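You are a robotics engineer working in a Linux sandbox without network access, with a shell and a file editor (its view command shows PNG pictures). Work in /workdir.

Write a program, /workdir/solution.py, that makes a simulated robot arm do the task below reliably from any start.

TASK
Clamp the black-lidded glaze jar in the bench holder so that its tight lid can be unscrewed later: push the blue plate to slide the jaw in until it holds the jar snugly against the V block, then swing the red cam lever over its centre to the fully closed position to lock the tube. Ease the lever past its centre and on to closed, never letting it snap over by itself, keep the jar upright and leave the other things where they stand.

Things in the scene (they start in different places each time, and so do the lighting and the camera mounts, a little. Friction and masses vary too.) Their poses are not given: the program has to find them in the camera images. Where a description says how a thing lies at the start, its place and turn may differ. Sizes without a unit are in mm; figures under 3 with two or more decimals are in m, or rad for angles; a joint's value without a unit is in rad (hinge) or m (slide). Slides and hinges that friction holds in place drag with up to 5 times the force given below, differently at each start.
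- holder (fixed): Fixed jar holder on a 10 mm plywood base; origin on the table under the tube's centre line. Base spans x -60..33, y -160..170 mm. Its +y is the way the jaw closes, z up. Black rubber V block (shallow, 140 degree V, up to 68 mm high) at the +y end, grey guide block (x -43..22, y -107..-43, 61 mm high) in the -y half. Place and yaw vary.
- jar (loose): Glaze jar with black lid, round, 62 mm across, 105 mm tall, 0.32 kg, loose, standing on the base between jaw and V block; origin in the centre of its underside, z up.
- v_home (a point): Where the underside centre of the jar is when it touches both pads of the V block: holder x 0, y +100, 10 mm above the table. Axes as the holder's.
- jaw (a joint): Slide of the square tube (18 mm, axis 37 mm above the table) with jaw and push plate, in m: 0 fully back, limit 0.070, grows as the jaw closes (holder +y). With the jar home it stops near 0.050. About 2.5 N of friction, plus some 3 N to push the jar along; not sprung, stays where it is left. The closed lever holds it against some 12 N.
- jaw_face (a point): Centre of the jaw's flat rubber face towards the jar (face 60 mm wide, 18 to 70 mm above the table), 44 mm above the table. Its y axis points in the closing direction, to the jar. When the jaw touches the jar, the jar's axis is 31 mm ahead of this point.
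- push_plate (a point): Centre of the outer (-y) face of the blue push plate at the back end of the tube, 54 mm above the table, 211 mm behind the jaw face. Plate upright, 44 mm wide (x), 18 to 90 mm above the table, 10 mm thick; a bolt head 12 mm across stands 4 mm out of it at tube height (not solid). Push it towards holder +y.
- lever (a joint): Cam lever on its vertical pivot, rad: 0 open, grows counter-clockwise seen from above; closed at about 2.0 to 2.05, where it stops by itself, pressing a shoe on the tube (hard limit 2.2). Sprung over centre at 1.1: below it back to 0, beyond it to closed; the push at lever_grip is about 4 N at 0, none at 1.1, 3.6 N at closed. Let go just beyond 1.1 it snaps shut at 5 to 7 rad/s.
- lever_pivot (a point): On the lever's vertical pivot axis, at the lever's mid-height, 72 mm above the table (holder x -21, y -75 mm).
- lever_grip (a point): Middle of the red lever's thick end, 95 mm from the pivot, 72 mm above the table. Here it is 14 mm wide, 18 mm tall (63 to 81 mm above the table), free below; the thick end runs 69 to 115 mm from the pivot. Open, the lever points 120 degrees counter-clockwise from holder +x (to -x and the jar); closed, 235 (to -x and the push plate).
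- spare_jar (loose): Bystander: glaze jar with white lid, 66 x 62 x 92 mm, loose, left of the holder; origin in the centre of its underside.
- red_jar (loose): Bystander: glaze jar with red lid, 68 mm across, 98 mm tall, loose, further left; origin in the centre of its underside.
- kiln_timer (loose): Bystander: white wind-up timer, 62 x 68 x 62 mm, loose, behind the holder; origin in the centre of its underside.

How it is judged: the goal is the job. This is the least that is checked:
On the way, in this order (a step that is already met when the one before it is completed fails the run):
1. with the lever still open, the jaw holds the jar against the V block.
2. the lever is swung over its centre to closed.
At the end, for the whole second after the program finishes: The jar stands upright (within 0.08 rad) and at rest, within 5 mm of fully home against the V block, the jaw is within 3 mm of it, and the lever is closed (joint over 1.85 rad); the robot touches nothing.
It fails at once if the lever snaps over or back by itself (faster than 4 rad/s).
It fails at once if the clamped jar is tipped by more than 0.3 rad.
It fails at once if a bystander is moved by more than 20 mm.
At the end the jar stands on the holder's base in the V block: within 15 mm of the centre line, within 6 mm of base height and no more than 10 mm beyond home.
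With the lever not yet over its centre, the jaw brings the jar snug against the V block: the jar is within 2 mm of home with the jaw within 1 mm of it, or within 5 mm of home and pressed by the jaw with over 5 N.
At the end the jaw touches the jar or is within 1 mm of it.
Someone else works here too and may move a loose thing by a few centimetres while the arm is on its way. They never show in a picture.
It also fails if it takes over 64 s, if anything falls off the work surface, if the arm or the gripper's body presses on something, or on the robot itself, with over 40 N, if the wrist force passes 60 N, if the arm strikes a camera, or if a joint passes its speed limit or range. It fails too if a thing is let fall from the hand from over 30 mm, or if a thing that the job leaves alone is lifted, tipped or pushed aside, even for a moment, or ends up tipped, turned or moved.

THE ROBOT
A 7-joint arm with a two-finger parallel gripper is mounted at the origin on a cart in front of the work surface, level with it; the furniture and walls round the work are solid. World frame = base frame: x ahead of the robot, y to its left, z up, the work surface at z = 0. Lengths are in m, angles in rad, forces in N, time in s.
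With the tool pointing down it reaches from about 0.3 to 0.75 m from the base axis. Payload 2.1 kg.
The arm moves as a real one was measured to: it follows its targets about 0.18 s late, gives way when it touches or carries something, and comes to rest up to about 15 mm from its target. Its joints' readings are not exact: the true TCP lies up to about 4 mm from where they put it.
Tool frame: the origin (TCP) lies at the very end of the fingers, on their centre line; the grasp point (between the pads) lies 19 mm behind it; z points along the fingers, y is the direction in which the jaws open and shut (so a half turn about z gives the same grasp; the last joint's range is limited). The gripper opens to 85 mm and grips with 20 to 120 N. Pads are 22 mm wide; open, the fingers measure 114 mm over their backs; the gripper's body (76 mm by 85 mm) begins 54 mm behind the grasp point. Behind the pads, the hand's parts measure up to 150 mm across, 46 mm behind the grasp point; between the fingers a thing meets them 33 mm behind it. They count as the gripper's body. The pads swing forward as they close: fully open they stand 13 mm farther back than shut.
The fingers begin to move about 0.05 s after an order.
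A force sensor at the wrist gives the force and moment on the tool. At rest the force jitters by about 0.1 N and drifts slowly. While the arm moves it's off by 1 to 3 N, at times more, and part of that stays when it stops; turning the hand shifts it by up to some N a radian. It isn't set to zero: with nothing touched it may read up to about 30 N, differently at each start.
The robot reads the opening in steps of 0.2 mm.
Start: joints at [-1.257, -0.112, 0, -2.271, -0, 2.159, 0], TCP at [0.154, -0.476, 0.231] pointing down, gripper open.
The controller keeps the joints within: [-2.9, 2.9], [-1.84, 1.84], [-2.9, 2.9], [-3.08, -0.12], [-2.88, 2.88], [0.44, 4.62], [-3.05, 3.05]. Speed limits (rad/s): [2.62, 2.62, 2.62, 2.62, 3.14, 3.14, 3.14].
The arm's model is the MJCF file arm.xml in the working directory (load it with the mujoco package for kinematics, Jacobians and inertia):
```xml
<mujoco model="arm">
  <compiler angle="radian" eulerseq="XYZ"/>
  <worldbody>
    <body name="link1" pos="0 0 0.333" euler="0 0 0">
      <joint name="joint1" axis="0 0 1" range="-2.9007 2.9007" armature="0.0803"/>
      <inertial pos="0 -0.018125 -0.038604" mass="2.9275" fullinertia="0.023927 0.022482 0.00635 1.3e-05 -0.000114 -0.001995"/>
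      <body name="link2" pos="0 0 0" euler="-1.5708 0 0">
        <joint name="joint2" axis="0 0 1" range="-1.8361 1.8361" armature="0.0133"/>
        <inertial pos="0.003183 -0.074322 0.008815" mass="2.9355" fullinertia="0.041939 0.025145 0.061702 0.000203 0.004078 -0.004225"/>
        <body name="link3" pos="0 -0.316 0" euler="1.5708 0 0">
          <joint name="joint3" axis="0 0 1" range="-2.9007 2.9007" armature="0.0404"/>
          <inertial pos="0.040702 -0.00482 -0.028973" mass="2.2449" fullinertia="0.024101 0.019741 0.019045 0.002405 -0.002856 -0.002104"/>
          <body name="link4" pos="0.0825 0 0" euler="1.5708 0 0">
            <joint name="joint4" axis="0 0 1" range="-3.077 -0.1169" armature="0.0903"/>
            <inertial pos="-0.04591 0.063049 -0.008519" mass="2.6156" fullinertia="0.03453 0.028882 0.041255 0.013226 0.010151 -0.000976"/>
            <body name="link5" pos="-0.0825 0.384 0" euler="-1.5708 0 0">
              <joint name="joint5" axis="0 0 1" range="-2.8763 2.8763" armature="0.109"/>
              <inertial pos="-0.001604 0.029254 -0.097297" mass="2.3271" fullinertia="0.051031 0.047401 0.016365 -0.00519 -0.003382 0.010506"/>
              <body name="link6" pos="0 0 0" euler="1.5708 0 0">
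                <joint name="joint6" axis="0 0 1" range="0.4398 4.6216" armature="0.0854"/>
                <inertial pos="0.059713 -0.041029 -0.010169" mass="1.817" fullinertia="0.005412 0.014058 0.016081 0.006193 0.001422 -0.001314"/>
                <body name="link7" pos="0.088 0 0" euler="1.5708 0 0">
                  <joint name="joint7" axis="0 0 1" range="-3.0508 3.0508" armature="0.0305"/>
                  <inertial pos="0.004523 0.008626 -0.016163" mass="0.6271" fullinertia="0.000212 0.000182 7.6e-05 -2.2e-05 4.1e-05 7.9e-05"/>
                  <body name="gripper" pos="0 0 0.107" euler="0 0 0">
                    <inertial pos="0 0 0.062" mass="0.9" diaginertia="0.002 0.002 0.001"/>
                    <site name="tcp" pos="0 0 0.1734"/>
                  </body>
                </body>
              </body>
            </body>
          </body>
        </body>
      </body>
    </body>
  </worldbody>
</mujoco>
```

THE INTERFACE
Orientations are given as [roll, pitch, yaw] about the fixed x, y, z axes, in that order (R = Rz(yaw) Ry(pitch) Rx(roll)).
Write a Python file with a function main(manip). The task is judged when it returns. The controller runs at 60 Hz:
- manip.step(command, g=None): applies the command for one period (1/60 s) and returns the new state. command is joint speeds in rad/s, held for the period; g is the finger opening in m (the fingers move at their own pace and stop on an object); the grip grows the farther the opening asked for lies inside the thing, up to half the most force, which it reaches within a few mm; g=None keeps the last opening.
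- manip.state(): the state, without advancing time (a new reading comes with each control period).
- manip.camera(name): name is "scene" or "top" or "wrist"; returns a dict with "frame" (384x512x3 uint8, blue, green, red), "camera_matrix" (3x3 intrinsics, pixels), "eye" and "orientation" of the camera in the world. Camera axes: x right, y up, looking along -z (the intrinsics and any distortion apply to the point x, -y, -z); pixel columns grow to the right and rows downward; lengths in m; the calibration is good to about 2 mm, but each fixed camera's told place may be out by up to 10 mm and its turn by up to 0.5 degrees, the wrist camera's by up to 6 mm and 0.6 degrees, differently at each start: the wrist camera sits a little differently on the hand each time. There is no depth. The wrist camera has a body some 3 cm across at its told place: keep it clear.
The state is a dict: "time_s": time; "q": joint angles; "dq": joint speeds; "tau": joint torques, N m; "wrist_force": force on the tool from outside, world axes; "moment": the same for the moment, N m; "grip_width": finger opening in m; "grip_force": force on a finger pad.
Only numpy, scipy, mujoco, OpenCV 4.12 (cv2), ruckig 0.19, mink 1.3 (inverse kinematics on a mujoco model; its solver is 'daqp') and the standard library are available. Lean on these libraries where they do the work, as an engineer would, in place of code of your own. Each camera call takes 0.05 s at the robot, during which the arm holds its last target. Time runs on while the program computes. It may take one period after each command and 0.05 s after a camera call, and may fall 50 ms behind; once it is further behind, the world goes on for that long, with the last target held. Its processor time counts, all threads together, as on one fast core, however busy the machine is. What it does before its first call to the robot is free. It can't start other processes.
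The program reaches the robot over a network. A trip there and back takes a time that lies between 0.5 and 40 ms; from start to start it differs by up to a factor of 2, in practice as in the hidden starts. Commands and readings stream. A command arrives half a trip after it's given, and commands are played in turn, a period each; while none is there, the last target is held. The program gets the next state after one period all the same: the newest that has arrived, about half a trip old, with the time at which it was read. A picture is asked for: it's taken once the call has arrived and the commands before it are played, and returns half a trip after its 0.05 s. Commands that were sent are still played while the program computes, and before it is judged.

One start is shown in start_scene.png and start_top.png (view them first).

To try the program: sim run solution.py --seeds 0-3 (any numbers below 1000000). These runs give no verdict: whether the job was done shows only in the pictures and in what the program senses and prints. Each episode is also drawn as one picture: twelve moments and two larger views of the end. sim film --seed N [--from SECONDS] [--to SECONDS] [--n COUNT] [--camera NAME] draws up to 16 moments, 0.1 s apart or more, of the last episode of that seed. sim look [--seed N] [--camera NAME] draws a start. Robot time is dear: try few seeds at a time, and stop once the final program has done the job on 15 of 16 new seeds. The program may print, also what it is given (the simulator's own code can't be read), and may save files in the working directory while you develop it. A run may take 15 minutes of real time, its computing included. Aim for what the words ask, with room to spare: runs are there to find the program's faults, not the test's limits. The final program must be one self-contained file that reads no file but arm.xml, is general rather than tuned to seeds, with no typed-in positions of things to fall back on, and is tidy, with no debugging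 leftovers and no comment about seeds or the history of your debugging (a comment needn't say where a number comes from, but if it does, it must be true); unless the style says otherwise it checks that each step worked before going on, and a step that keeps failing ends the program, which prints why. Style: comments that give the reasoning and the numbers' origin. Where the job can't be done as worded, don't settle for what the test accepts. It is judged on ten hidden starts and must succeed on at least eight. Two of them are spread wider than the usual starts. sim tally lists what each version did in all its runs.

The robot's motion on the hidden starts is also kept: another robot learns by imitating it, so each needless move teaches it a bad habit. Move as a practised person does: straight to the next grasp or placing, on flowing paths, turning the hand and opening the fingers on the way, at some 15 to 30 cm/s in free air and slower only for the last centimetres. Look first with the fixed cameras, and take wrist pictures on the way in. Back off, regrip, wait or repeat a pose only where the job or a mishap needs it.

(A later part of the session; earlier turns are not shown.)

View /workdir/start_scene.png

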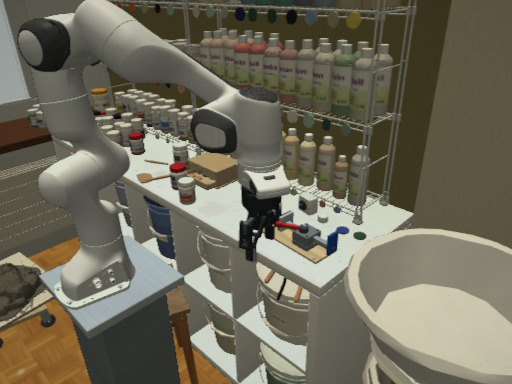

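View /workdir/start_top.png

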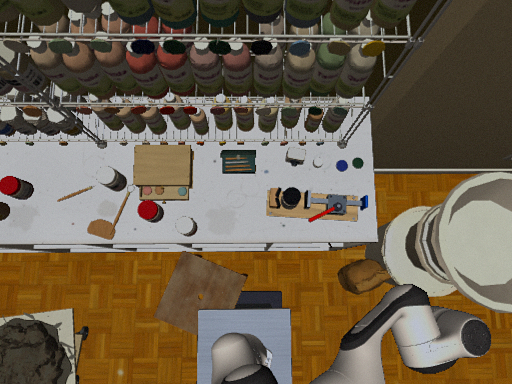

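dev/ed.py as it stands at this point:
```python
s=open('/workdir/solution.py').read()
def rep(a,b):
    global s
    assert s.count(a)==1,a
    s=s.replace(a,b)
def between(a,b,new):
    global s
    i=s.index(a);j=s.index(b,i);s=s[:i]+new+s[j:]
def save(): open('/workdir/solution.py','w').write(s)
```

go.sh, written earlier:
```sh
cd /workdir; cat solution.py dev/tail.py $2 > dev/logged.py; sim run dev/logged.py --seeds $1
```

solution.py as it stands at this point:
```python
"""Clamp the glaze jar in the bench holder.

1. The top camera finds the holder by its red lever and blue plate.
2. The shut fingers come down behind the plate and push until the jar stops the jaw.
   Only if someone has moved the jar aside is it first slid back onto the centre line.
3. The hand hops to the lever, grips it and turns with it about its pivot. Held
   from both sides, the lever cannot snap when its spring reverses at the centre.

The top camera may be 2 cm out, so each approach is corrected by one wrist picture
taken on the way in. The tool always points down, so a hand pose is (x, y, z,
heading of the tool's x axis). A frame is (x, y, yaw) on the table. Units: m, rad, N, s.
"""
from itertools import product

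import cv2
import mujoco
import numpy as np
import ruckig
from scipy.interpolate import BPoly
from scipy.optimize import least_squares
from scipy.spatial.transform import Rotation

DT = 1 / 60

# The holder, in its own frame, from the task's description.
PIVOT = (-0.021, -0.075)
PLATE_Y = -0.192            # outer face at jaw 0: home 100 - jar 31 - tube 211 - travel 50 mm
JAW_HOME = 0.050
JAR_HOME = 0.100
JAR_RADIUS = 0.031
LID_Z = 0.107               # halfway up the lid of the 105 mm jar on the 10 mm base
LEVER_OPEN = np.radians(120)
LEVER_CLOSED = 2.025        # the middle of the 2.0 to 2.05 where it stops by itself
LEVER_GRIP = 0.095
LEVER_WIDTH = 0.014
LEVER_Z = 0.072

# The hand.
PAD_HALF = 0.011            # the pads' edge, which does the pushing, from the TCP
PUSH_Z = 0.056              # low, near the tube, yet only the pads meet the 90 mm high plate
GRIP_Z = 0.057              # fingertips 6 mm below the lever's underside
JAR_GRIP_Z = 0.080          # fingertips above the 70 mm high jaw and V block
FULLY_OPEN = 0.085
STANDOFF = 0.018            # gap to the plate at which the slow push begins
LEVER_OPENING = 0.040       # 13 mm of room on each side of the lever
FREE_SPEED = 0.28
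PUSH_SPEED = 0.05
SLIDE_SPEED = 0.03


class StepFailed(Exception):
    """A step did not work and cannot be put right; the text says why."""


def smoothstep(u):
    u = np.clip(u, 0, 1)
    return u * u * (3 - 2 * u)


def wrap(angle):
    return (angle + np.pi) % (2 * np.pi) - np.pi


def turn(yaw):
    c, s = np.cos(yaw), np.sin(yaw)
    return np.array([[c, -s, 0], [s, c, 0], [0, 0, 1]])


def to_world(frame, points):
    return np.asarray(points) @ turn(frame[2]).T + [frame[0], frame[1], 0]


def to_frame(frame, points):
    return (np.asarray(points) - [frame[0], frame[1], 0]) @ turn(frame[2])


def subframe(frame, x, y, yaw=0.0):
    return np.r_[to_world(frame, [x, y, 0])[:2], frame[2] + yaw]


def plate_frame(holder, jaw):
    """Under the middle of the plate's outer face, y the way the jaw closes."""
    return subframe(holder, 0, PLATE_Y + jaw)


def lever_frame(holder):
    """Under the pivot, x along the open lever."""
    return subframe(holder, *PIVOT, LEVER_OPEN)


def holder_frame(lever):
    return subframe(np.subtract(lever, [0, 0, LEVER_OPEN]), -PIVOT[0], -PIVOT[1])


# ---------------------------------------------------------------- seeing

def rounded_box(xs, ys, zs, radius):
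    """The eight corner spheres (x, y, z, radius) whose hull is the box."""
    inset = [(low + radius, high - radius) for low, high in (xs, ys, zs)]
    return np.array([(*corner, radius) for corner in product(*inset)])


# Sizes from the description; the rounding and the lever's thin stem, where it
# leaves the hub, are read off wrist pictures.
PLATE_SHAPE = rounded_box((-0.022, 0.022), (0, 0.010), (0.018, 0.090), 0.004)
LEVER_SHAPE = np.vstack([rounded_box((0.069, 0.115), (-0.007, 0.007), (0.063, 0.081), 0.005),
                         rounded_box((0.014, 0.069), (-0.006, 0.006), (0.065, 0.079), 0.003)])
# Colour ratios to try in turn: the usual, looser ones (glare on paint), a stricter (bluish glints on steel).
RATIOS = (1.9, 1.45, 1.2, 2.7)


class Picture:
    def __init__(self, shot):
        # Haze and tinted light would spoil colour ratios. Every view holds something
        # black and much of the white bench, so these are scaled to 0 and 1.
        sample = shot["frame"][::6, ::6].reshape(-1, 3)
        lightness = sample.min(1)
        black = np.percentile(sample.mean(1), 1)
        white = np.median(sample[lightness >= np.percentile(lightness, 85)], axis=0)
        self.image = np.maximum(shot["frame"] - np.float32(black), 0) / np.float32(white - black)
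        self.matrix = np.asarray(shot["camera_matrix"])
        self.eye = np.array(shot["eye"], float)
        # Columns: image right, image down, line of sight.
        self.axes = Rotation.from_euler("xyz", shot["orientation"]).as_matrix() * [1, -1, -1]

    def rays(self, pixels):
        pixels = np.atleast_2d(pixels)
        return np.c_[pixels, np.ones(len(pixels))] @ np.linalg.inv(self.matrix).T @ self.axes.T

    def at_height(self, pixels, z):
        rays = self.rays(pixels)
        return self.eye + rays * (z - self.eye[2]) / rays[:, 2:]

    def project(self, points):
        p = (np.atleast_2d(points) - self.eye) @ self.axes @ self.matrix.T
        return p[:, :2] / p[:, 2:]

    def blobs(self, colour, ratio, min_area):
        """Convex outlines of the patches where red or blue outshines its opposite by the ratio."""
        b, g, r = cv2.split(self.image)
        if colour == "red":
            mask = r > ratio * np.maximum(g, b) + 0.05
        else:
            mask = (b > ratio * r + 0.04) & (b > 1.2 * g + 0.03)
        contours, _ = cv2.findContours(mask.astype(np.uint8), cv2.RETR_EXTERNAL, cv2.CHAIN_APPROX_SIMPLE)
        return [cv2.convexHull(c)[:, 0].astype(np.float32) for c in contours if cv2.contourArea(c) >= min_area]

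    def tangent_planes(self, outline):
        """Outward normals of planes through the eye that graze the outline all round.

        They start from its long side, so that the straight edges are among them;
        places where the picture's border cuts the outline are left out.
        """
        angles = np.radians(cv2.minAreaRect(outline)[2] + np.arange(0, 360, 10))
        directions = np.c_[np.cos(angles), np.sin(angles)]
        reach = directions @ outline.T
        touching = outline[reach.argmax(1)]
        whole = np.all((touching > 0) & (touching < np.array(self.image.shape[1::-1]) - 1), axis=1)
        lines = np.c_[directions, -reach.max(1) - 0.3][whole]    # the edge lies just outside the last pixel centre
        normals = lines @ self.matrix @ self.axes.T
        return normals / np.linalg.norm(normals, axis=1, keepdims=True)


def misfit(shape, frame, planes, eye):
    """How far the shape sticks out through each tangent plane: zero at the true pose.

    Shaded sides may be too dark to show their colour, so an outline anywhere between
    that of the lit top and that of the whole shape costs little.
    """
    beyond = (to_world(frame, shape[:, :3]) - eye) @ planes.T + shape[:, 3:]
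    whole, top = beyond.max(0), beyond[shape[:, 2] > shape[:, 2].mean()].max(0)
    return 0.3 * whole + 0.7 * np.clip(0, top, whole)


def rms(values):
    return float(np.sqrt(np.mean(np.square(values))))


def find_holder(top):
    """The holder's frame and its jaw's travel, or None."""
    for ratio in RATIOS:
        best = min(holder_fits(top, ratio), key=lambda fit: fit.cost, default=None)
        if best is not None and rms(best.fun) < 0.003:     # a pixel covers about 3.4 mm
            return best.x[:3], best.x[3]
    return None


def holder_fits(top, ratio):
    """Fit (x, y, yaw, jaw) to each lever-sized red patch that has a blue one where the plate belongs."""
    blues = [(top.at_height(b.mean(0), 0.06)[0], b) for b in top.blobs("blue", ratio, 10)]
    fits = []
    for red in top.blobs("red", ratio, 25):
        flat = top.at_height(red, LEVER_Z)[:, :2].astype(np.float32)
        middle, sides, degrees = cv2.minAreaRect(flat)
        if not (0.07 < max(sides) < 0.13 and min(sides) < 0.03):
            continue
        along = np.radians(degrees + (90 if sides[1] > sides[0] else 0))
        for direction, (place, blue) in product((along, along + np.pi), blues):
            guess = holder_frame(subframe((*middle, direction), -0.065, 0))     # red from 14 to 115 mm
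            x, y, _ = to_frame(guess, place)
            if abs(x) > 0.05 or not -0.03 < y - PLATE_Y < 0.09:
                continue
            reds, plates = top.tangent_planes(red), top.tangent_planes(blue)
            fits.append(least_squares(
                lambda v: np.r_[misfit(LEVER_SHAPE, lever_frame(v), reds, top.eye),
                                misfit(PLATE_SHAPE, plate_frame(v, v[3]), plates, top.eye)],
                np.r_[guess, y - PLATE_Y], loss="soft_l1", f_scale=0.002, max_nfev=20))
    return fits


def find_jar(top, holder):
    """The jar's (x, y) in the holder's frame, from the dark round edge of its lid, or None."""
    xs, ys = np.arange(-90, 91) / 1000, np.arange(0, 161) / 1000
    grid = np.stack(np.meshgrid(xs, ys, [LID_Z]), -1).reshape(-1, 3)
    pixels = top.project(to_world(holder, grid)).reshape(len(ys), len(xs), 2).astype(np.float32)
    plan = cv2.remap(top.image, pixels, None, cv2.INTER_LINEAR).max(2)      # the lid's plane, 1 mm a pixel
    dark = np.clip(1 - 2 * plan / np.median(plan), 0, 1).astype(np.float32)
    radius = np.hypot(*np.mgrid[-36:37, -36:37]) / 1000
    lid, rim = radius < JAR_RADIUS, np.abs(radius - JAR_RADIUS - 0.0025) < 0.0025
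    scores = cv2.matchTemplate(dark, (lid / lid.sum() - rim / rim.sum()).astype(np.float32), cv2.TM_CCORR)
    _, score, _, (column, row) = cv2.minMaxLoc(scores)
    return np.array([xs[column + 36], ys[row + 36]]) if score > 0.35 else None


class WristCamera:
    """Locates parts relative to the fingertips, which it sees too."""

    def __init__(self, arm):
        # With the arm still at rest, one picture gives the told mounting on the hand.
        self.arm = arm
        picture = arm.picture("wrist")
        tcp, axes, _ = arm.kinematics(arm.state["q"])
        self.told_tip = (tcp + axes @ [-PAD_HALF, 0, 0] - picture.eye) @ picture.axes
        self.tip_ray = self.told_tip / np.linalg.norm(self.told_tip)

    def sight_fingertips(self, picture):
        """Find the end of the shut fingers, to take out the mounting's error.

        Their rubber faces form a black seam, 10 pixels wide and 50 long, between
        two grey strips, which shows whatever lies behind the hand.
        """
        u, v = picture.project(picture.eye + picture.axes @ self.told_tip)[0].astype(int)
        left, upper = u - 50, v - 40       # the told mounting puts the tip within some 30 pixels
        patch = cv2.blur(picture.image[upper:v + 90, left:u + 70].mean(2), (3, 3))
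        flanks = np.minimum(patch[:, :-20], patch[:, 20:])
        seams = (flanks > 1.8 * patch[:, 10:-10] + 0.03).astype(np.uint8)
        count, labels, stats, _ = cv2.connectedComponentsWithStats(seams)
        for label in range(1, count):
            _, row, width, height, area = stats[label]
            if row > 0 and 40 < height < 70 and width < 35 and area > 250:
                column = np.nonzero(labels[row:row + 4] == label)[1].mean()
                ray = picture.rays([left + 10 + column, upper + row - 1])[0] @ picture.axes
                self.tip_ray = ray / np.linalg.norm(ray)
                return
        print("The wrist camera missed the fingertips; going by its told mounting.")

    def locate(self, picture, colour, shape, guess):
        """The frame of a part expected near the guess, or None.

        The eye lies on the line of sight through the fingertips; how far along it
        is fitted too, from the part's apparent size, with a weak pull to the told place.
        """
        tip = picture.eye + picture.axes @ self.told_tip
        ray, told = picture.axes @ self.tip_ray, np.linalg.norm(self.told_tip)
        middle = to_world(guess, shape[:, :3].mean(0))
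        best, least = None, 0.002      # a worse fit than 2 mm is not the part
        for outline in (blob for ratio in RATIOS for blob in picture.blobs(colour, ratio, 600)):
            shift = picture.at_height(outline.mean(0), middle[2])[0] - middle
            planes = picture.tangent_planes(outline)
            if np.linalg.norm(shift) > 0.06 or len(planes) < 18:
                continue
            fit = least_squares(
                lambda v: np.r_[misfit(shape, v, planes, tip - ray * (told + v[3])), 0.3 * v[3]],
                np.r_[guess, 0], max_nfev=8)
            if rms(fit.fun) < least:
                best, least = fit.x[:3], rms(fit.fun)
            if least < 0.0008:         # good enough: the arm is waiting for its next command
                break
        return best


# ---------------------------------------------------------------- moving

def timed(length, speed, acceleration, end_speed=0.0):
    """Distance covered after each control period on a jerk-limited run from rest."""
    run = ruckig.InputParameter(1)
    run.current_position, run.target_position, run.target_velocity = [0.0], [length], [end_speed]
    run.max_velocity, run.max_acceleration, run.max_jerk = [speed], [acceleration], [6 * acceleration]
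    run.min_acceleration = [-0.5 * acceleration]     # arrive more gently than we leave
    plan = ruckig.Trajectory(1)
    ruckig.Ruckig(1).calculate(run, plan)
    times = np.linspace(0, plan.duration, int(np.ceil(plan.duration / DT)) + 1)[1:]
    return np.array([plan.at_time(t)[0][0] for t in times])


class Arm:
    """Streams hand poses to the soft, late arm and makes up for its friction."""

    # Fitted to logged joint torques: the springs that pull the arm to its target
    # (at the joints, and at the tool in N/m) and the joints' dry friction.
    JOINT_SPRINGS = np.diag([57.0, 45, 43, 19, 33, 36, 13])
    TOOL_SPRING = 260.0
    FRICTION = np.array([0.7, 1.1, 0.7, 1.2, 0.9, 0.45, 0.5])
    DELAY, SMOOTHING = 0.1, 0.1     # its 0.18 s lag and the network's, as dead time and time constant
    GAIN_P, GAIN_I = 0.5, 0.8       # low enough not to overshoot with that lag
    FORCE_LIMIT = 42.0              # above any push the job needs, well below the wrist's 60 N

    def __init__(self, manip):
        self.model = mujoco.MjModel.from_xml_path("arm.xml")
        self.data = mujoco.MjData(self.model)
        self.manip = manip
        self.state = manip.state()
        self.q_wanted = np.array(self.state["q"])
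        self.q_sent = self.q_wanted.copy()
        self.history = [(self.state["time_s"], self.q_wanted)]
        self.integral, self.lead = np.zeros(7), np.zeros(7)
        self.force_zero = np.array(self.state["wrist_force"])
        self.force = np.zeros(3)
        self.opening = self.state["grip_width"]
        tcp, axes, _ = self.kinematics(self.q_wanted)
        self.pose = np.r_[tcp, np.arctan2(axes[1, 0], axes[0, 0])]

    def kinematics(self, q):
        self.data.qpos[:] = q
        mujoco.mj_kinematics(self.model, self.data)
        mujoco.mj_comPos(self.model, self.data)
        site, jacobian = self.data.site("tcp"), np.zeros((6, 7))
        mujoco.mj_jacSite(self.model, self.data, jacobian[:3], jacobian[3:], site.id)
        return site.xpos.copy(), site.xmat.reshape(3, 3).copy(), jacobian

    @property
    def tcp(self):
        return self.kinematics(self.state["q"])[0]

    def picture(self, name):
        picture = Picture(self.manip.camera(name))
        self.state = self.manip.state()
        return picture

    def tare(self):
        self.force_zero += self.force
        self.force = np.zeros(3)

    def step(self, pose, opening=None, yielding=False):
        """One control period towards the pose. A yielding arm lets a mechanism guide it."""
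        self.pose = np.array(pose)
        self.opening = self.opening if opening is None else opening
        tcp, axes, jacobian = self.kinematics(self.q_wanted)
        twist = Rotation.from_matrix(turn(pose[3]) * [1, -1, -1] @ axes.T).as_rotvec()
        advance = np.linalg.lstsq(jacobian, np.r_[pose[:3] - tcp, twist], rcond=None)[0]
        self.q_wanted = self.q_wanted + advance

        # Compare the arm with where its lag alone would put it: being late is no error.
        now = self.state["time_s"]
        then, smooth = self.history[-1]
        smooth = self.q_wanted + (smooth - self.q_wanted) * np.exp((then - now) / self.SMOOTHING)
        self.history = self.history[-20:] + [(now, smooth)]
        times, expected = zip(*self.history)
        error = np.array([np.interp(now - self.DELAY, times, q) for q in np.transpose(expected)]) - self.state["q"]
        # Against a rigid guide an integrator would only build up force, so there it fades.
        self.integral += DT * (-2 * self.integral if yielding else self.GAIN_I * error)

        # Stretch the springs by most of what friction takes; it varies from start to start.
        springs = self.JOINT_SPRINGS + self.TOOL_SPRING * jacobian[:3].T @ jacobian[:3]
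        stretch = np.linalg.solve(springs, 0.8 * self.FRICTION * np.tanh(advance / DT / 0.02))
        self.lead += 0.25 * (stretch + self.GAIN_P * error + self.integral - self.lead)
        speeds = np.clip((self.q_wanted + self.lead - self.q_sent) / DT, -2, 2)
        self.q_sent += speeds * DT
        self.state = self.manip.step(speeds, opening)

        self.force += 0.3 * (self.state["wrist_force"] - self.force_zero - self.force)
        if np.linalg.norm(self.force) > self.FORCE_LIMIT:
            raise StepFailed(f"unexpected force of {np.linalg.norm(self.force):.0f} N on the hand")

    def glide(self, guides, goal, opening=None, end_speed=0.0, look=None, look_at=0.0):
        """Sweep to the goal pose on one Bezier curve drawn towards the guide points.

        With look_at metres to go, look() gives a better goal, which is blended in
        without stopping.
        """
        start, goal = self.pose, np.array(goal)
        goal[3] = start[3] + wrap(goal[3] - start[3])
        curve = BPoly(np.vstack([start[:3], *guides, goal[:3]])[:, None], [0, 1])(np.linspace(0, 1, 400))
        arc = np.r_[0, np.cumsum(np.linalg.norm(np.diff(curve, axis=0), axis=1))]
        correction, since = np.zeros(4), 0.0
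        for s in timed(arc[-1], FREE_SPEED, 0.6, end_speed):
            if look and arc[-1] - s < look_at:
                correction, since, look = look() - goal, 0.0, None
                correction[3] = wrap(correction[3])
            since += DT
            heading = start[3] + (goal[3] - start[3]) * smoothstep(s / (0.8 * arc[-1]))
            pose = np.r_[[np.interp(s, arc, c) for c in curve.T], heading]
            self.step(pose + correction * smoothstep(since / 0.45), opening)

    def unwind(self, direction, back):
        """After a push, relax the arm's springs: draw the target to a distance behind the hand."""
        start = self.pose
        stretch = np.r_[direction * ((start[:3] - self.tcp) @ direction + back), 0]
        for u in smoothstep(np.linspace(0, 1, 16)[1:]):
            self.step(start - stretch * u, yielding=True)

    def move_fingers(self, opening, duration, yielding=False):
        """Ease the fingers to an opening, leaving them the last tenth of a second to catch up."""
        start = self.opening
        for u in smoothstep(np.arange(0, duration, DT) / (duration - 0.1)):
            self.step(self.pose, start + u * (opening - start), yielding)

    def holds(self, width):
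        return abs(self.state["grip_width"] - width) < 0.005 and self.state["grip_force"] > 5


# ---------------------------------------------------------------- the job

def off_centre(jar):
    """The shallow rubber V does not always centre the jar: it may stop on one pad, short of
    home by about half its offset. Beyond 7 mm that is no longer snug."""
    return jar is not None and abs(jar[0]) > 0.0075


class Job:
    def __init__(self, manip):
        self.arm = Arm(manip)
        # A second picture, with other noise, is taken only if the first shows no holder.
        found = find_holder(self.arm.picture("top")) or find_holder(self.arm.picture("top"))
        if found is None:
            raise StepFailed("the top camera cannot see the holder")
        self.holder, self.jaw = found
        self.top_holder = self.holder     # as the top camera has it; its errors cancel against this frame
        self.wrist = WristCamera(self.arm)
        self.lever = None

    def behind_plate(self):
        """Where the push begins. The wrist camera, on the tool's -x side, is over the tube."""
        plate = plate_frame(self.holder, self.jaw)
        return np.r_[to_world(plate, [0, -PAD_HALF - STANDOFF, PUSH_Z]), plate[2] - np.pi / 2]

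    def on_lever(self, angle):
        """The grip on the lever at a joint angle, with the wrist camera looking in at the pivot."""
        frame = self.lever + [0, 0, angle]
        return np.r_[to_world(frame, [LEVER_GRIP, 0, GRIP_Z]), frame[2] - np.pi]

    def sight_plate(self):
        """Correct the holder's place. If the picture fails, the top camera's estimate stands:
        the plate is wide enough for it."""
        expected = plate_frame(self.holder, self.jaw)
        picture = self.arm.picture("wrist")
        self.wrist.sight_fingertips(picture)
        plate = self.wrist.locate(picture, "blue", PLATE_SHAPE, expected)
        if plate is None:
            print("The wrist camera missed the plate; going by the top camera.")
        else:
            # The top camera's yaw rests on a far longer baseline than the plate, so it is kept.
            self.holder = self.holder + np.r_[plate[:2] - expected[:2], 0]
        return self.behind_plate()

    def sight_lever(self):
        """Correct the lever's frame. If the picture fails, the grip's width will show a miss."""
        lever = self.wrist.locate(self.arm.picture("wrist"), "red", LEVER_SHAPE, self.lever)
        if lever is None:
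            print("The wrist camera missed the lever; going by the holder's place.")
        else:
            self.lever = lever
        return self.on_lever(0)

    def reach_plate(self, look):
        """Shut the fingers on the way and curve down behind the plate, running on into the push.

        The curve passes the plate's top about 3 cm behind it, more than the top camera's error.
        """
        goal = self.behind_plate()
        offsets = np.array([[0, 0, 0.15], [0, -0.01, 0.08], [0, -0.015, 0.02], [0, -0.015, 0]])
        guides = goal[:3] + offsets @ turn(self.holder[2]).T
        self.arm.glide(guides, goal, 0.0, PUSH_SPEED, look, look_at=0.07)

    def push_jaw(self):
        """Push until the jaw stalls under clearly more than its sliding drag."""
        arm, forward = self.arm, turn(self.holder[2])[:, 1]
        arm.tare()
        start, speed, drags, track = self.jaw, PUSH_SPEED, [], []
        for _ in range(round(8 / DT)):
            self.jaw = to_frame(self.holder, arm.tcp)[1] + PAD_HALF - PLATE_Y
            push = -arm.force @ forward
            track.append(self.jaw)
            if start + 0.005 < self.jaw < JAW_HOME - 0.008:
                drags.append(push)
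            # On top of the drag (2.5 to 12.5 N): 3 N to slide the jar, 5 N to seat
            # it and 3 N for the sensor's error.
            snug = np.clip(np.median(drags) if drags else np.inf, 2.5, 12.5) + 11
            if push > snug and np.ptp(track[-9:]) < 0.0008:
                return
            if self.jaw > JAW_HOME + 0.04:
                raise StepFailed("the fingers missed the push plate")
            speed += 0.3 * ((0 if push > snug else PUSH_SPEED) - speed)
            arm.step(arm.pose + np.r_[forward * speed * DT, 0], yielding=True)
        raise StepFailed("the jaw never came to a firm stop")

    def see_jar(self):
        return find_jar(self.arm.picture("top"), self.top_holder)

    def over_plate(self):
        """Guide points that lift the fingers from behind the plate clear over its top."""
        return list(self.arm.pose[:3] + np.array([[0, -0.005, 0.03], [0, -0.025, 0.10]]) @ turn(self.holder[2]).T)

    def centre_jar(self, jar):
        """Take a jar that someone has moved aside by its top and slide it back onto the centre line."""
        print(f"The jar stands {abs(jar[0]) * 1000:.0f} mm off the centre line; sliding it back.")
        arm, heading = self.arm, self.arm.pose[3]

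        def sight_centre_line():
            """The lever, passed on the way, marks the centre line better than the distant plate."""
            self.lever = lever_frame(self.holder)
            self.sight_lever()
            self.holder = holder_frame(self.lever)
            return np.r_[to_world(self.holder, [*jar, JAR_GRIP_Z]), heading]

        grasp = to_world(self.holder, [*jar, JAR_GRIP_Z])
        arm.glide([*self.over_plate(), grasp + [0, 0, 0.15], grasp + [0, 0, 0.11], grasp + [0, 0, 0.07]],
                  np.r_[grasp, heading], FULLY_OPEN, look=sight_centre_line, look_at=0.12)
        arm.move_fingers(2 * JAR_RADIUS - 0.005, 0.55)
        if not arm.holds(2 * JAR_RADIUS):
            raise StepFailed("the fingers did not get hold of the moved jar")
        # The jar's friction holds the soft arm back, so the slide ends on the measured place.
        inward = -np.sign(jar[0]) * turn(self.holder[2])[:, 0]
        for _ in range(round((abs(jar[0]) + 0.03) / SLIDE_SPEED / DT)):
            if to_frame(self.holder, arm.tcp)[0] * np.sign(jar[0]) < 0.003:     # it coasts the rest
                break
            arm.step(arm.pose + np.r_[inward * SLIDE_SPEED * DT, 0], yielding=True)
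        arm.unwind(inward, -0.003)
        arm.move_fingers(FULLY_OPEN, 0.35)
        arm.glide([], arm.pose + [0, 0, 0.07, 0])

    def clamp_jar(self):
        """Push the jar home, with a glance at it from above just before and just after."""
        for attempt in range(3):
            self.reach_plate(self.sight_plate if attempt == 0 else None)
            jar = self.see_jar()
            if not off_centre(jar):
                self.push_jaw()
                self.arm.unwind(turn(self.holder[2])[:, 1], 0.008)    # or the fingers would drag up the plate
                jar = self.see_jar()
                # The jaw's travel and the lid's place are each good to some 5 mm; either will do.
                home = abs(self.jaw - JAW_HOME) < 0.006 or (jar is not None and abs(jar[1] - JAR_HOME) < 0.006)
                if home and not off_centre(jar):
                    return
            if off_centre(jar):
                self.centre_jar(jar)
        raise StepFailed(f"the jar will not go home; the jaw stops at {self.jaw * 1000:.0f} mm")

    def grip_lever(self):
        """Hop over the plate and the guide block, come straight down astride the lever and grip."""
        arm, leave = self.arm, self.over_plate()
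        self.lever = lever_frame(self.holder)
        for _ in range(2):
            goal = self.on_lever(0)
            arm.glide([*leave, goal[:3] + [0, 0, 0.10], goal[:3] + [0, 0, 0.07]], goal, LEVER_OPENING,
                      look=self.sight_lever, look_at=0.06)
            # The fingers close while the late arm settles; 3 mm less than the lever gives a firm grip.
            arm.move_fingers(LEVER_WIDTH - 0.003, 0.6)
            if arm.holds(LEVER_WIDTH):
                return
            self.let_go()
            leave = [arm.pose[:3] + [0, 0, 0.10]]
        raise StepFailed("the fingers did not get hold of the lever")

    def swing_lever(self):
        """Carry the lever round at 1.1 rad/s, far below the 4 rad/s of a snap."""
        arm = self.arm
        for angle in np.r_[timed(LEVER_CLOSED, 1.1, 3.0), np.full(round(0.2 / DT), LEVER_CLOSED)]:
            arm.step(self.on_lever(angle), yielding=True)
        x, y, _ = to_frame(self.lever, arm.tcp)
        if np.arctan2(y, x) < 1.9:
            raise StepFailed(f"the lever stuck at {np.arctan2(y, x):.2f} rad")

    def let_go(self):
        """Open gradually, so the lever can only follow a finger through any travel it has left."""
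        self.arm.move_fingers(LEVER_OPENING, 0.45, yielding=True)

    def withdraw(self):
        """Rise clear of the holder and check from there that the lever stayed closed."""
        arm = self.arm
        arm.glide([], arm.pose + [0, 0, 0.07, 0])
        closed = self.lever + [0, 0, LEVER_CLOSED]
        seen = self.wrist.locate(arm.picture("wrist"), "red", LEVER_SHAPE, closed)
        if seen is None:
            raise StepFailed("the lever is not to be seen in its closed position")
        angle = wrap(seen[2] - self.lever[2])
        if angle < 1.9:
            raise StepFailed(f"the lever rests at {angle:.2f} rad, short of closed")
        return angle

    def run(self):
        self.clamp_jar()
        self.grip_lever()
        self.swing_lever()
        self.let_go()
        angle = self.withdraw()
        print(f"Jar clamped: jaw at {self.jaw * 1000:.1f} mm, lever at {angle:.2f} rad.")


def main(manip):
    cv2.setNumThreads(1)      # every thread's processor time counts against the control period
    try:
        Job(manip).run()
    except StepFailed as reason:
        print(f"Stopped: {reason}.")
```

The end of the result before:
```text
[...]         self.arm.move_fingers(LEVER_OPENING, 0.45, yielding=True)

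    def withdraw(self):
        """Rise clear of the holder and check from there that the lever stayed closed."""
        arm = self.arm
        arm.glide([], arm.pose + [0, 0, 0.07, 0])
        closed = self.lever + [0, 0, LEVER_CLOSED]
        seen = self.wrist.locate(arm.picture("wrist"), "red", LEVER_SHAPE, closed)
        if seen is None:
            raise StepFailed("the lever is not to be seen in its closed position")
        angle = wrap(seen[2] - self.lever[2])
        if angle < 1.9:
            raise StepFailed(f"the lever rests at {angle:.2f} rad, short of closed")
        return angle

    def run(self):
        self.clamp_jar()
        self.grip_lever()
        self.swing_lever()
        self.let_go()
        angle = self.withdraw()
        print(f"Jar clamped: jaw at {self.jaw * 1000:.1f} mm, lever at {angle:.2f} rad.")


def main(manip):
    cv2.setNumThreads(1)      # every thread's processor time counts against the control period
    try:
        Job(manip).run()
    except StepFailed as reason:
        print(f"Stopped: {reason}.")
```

```bash
cd /workdir/dev; python3 - <<'E'
from ed import *
rep("        self.arm = arm\n        picture","        picture")
between("                # The jaw's travel and the lid's","            if off_centre(jar):\n                self.centre","""                # The jaw's travel is known to some 5 mm, and gets more slack if the lid is seen at home.
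                lid_home = jar is not None and abs(jar[1] - JAR_HOME) < 0.006
                short, over = (0.009, 0.020) if lid_home else (0.006, 0.010)
                if -short < self.jaw - JAW_HOME < over and not off_centre(jar):
                    return
""")
rep('''                lambda v: np.r_[misfit(shape, v, planes, tip - ray * (told + v[3])), 0.3 * v[3]],
''','''                lambda v: np.r_[misfit(shape, v, planes, tip - ray * (told + v[3])),
                                0.3 * v[3], 0.01 * (v[:3] - guess)],
''')
rep("with a weak pull to the told place.\n","with a weak pull to the told place.\n        A far weaker pull to the guess steadies the fit when the border cuts the part.\n")
rep("Beyond 7 mm that","Beyond 7.5 mm that")
save()
E
cat >> an.py <<'E'
for f in fs:
    L=pickle.load(open(f,'rb'));m={n:i for n,t,i,v in L['marks']};lv=L['marks'][-1][3]['lever'];S=[l[0] for l in L['log'][m['grip_lever']:m['swing_lever']]]
    a=np.array([np.arctan2(*to_frame(lv,lib.fk(s['q'])[0])[1::-1]) for s in S]);w=max(np.linalg.norm(lib.fk(s['q'])[2][:3]@s['dq']) for s in S)/.095
    print(f[13:],'swing %.2f..%.2f peak %.2f rad/s, min grip %.0f N'%(a[0],a[-1],w,min(s['grip_force'] for s in S)))
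E
cd ..; sh dev/go.sh 500-507 | grep -v -e drawn -e '^    r'; python3 dev/jw.py 8 >/dev/null; cp dev/a.png dev/b.png; python3 dev/an.py 8 | grep -v '^=='
```

View /workdir/dev/b.png

View /workdir/dev/a.png

```text
seed 500: ran (13.27 s)
  peaks (forces smoothed over 0.04 s; joint_speed as a share of its limit): {'wrist_N': 27.88, 'joint_speed': 0.46}
  printed:
    The wrist camera missed the fingertips; going by its told mounting.
    Jar clamped: jaw at 44.8 mm, lever at 1.98 rad.
    tip corr mm [0. 0. 0.]
seed 501: ran (13.35 s)
  peaks (forces smoothed over 0.04 s; joint_speed as a share of its limit): {'wrist_N': 21.26, 'joint_speed': 0.44}
  printed:
    Jar clamped: jaw at 50.9 mm, lever at 1.98 rad.
    tip corr mm [ 2.4  1.6 -0.5]
seed 502: ran (13.19 s)
  peaks (forces smoothed over 0.04 s; joint_speed as a share of its limit): {'wrist_N': 18.42, 'joint_speed': 0.44}
  printed:
    Jar clamped: jaw at 52.3 mm, lever at 1.98 rad.
    tip corr mm [ 1.3 -1.6  0.1]
seed 503: ran (13.52 s)
  peaks (forces smoothed over 0.04 s; joint_speed as a share of its limit): {'wrist_N': 27.7, 'joint_speed': 0.41}
  printed:
    Jar clamped: jaw at 49.5 mm, lever at 1.99 rad.
    tip corr mm [ 5.   1.2 -0.7]
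seed 504: ran (13.63 s)
  peaks (forces smoothed over 0.04 s; joint_speed as a share of its limit): {'wrist_N': 27.2, 'joint_speed': 0.42}
  printed:
    Jar clamped: jaw at 48.7 mm, lever at 1.99 rad.
    tip corr mm [-3.1  7.4 -0.9]
seed 505: ran (13.37 s)
  peaks (forces smoothed over 0.04 s; joint_speed as a share of its limit): {'wrist_N': 18.78, 'joint_speed': 0.46}
  printed:
    Jar clamped: jaw at 51.1 mm, lever at 1.98 rad.
    tip corr mm [ 6.4  2.6 -1.1]
seed 506: ran (13.07 s)
  peaks (forces smoothed over 0.04 s; joint_speed as a share of its limit): {'wrist_N': 22.81, 'joint_speed': 0.44}
  printed:
    Jar clamped: jaw at 51.1 mm, lever at 1.99 rad.
    tip corr mm [ 0.2  3.4 -0.5]
seed 507: ran (12.86 s)
  peaks (forces smoothed over 0.04 s; joint_speed as a share of its limit): {'wrist_N': 22.09, 'joint_speed': 0.44}
  printed:
    Jar clamped: jaw at 49.5 mm, lever at 1.99 rad.
    tip corr mm [ 2.7  4.1 -0.9]
8 run
 holder [539.8 -58.3  67.8] 16.8 jar [[0.0, 84.0], [0.0, 84.0], [1.0, 103.0], [1.0, 103.0]]
 maxF sight_plate:2 reach_plate:2 push_jaw:17 see_jar:20 sight_lever:12 grip_lever:6 swing_lever:8 let_go:5 withdraw:3
 holder [ 498.9 -203.3   43.6] 10.3 jar [[2.0, 89.0], [2.0, 89.0], [1.0, 96.0], [1.0, 96.0]]
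 maxF sight_plate:2 reach_plate:2 push_jaw:15 see_jar:18 sight_lever:13 grip_lever:4 swing_lever:10 let_go:7 withdraw:3
 holder [503.6 -64.5  17.3] 15.0 jar [[1.0, 87.0], [1.0, 87.0], [2.0, 103.0], [2.0, 103.0]]
 maxF sight_plate:2 reach_plate:2 push_jaw:23 see_jar:27 sight_lever:16 grip_lever:7 swing_lever:15 let_go:14 withdraw:4
 holder [ 547.2 -189.    57.4] 12.4 jar [[-2.0, 93.0], [-2.0, 93.0], [-2.0, 98.0], [-2.0, 97.0]]
 maxF sight_plate:3 reach_plate:2 push_jaw:23 see_jar:27 sight_lever:17 grip_lever:4 swing_lever:10 let_go:8 withdraw:2
 holder [514.4  -7.4 207.4] 17.9 jar [[-3.0, 93.0], [-3.0, 93.0], [-3.0, 104.0], [-3.0, 104.0]]
 maxF sight_plate:2 reach_plate:2 push_jaw:14 see_jar:17 sight_lever:11 grip_lever:6 swing_lever:11 let_go:6 withdraw:2
 holder [ 562.8 -135.2  112.3] 12.4 jar [[1.0, 94.0], [0.0, 94.0], [1.0, 97.0], [1.0, 97.0]]
 maxF sight_plate:2 reach_plate:1 push_jaw:24 see_jar:27 sight_lever:17 grip_lever:4 swing_lever:9 let_go:7 withdraw:2
 holder [ 472.5 -225.9  -13.8] 13.2 jar [[-3.0, 91.0], [-3.0, 92.0], [-3.0, 98.0], [-3.0, 98.0]]
 maxF sight_plate:3 reach_plate:2 push_jaw:19 see_jar:22 sight_lever:15 grip_lever:4 swing_lever:9 let_go:7 withdraw:3
 holder [ 465.3 -210.6   55.8] 17.7 jar [[-5.0, 92.0], [-5.0, 92.0], [-4.0, 95.0], [-4.0, 95.0]]
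 maxF sight_plate:2 reach_plate:2 push_jaw:18 see_jar:21 sight_lever:13 grip_lever:5 swing_lever:10 let_go:6 withdraw:2
r13176.pkl stall relative to lever: x 5.5 jaw 49.9
r8101.pkl stall relative to lever: x 3.2 jaw 50.0
r24779.pkl stall relative to lever: x 7.8 jaw 44.7
r71832.pkl stall relative to lever: x 5.8 jaw 48.9
r81606.pkl stall relative to lever: x 3.9 jaw 51.0
r46859.pkl stall relative to lever: x 4.0 jaw 48.4
r48631.pkl stall relative to lever: x 4.2 jaw 47.8
r48699.pkl stall relative to lever: x 2.7 jaw 48.9
r13176.pkl swing -0.00..2.04 peak 1.21 rad/s, min grip 58 N
r8101.pkl swing 0.00..2.03 peak 1.21 rad/s, min grip 58 N
r24779.pkl swing 0.04..2.04 peak 1.26 rad/s, min grip 58 N
r71832.pkl swing -0.01..2.05 peak 1.22 rad/s, min grip 59 N
r81606.pkl swing -0.00..2.03 peak 1.22 rad/s, min grip 59 N
r46859.pkl swing -0.01..2.04 peak 1.24 rad/s, min grip 59 N
r48631.pkl swing 0.00..2.03 peak 1.22 rad/s, min grip 58 N
r48699.pkl swing -0.01..2.04 peak 1.21 rad/s, min grip 59 N
```

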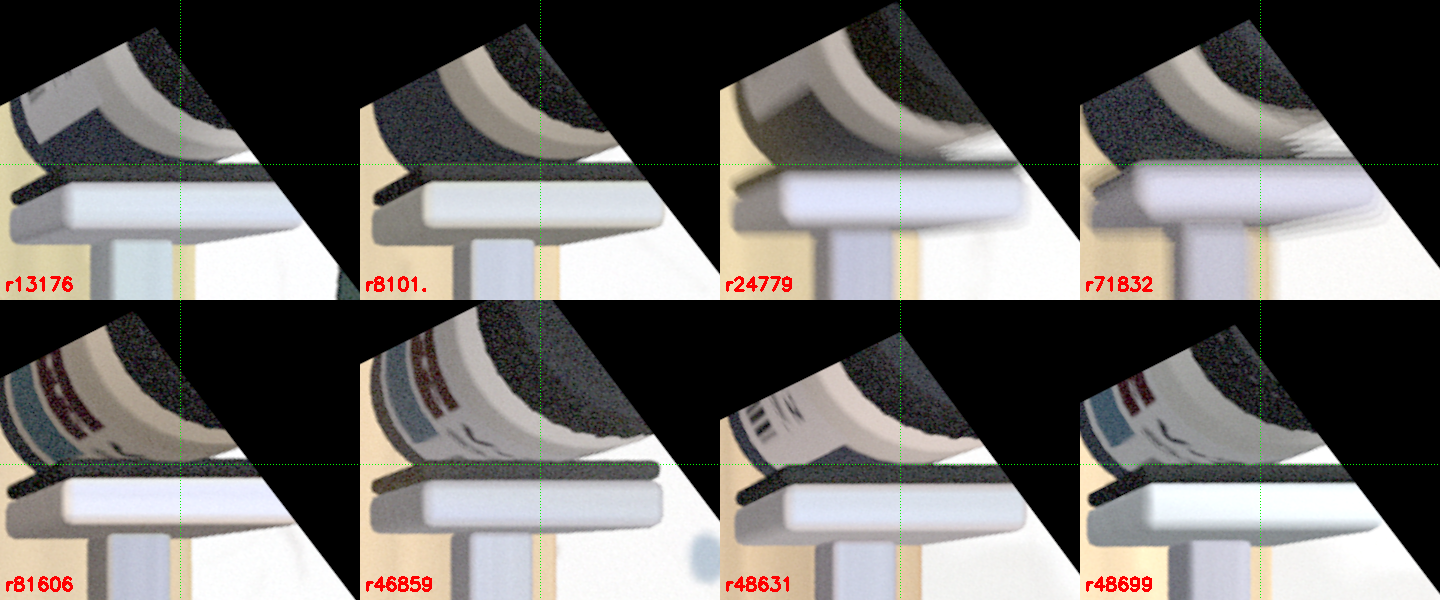

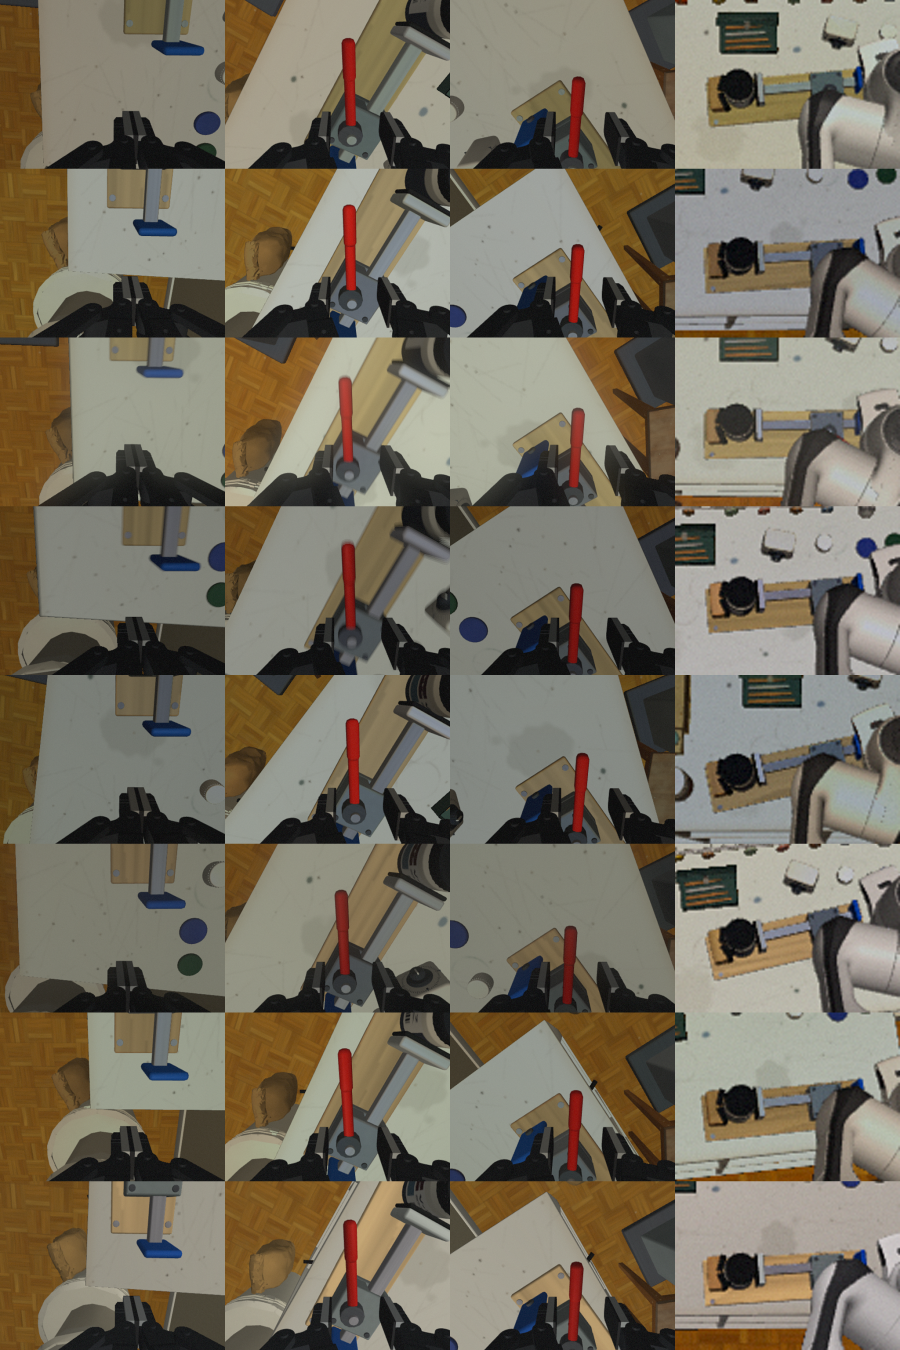

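```bash
cd /workdir/dev; cp ../solution.py old.py; python3 - <<'E'
from ed import *
rep("        flanks = np.minimum","        patch -= np.percentile(patch, 15)       # the hand's own black, which glare may have lifted\n        flanks = np.minimum")
rep("1.8 * patch[:, 10:-10] + 0.03","1.6 * patch[:, 10:-10] + 0.03")
save()
E
cd ..; python3 dev/re.py_ | cut -c1-150
```

```text
r57695 [ 0. -0. -0.] [-0.6  3.2 17.1] [-4.5  2.8 13.5] [(1.2, 8), (0.2, 4), (0.2, 6)]
r91444 [-0.8 -3.9  0.7] [13.3 -4.9  7.8] [10.1 -1.  20.7] [(0.9, 17), (1.6, 6), (0.3, 5), (0.3, 8)]
r56857 [-0.  0.  0.] [ 3.3  4.1 -6. ] [ 1.   3.8 -3. ] [(1.8, 20), (0.2, 6), (0.1, 3)]
r36309 [-0.1 -0.4  0.1] [6.8 1.9 0.7] [3.  5.2 5.8] [(1.1, 7), (0.3, 5), (0.3, 4)]
r86820 [-0.1 -0.4  0.1] [ 12.5 -11.    4. ] [ 9.  -9.9  7.2] [(1.1, 8), (2.6, 8), (1.1, 6), (0.2, 5), (0.3, 4)]
r65312 [ 0. -0. -0.] [ -3.7   0.6 -24.8] [-8.1  1.2 -2.6] [(1.2, 20), (0.4, 5), (0.4, 6)]
r87997 [-0.  0.  0.] [ 6.3 -4.4  1. ] [ 3.1 -1.  15.7] [(1.2, 7), (0.3, 4), (0.4, 4)]
r9586. [ 0. -0. -0.] [ 17.    1.7 -43. ] [12.5  4.4  3.1] [(0.9, 7), (0.6, 5), (0.6, 8)]
r96543 [-0.1 -0.4  0.1] [-2.2  1.6 27.7] [-8.7  0.7  4.4] [(1.0, 9), (2.4, 7), (1.9, 6), (0.9, 5), (3.1, 8), (0.2, 4)]
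r92450 [-0.1 -0.4  0.1] [  6.3   9.  -13. ] [ 0.6 10.3  3.4] [(1.2, 20), (0.3, 5), (0.2, 8)]
r3788. [ 0.2 -0.  -0. ] [ 5.  -4.6 -5.9] [ 1.1 -5.4 -1.1] [(1.3, 6), (0.1, 4), (0.2, 5)]
r47623 [-0.5 -1.4  0.3] [-8.1 -1.8 -2.6] [-12.1  -3.6  -0.8] [(1.0, 9), (0.3, 5), (0.2, 5)]
r31878 [-0.1 -0.4  0.1] [  2.2  -9.1 -10.7] [-0.5 -7.4 -7. ] [(1.0, 20), (2.7, 8), (0.2, 5), (0.2, 4)]
r13176 [ 0.  -0.4  0.1] [17.5 -2.8 -4.4] [12.3 -2.  -3.5] [(0.8, 9), (0.1, 6), (0.2, 6)]
r8101. [-0.  -0.4  0. ] [-1.8 -4.3 -9.4] [-4.7 -2.  -4.6] [(0.9, 7), (0.3, 5), (0.3, 6)]
The wrist camera missed the fingertips; going by its told mounting.
r24779 [ 5.  3. -1.] [ -5.1  13.  -21.6] [-13.7  10.6   2.3] [(1.4, 5), (1.6, 7), (1.2, 7), (0.5, 5), (0.5, 6)]
r71832 [-0.1 -0.4  0.1] [ 14.1   2.  -32.3] [ 8.5  2.3 -0.1] [(5.6, 20), (1.1, 7), (0.5, 6), (0.3, 8)]
r81606 [-0.1 -0.4  0.1] [ 0.3 -7.5 -1.1] [-3.6 -8.2  2.6] [(0.8, 8), (0.3, 5), (0.2, 8)]
r46859 [-0.2 -0.7  0.1] [1.2 2.6 0. ] [-3.   2.3  7.8] [(1.1, 6), (0.3, 5), (0.3, 6)]
r48631 [-0.  0.  0.] [12.5 -1.4  8.5] [ 7.4  1.6 13.2] [(1.1, 8), (0.1, 5), (0.2, 5)]
r48699 [ 0.  -0.4  0.1] [  3.3 -11.3 -13.9] [  1.1 -10.7  -3.5] [(0.8, 7), (0.2, 5), (0.2, 8)]
```

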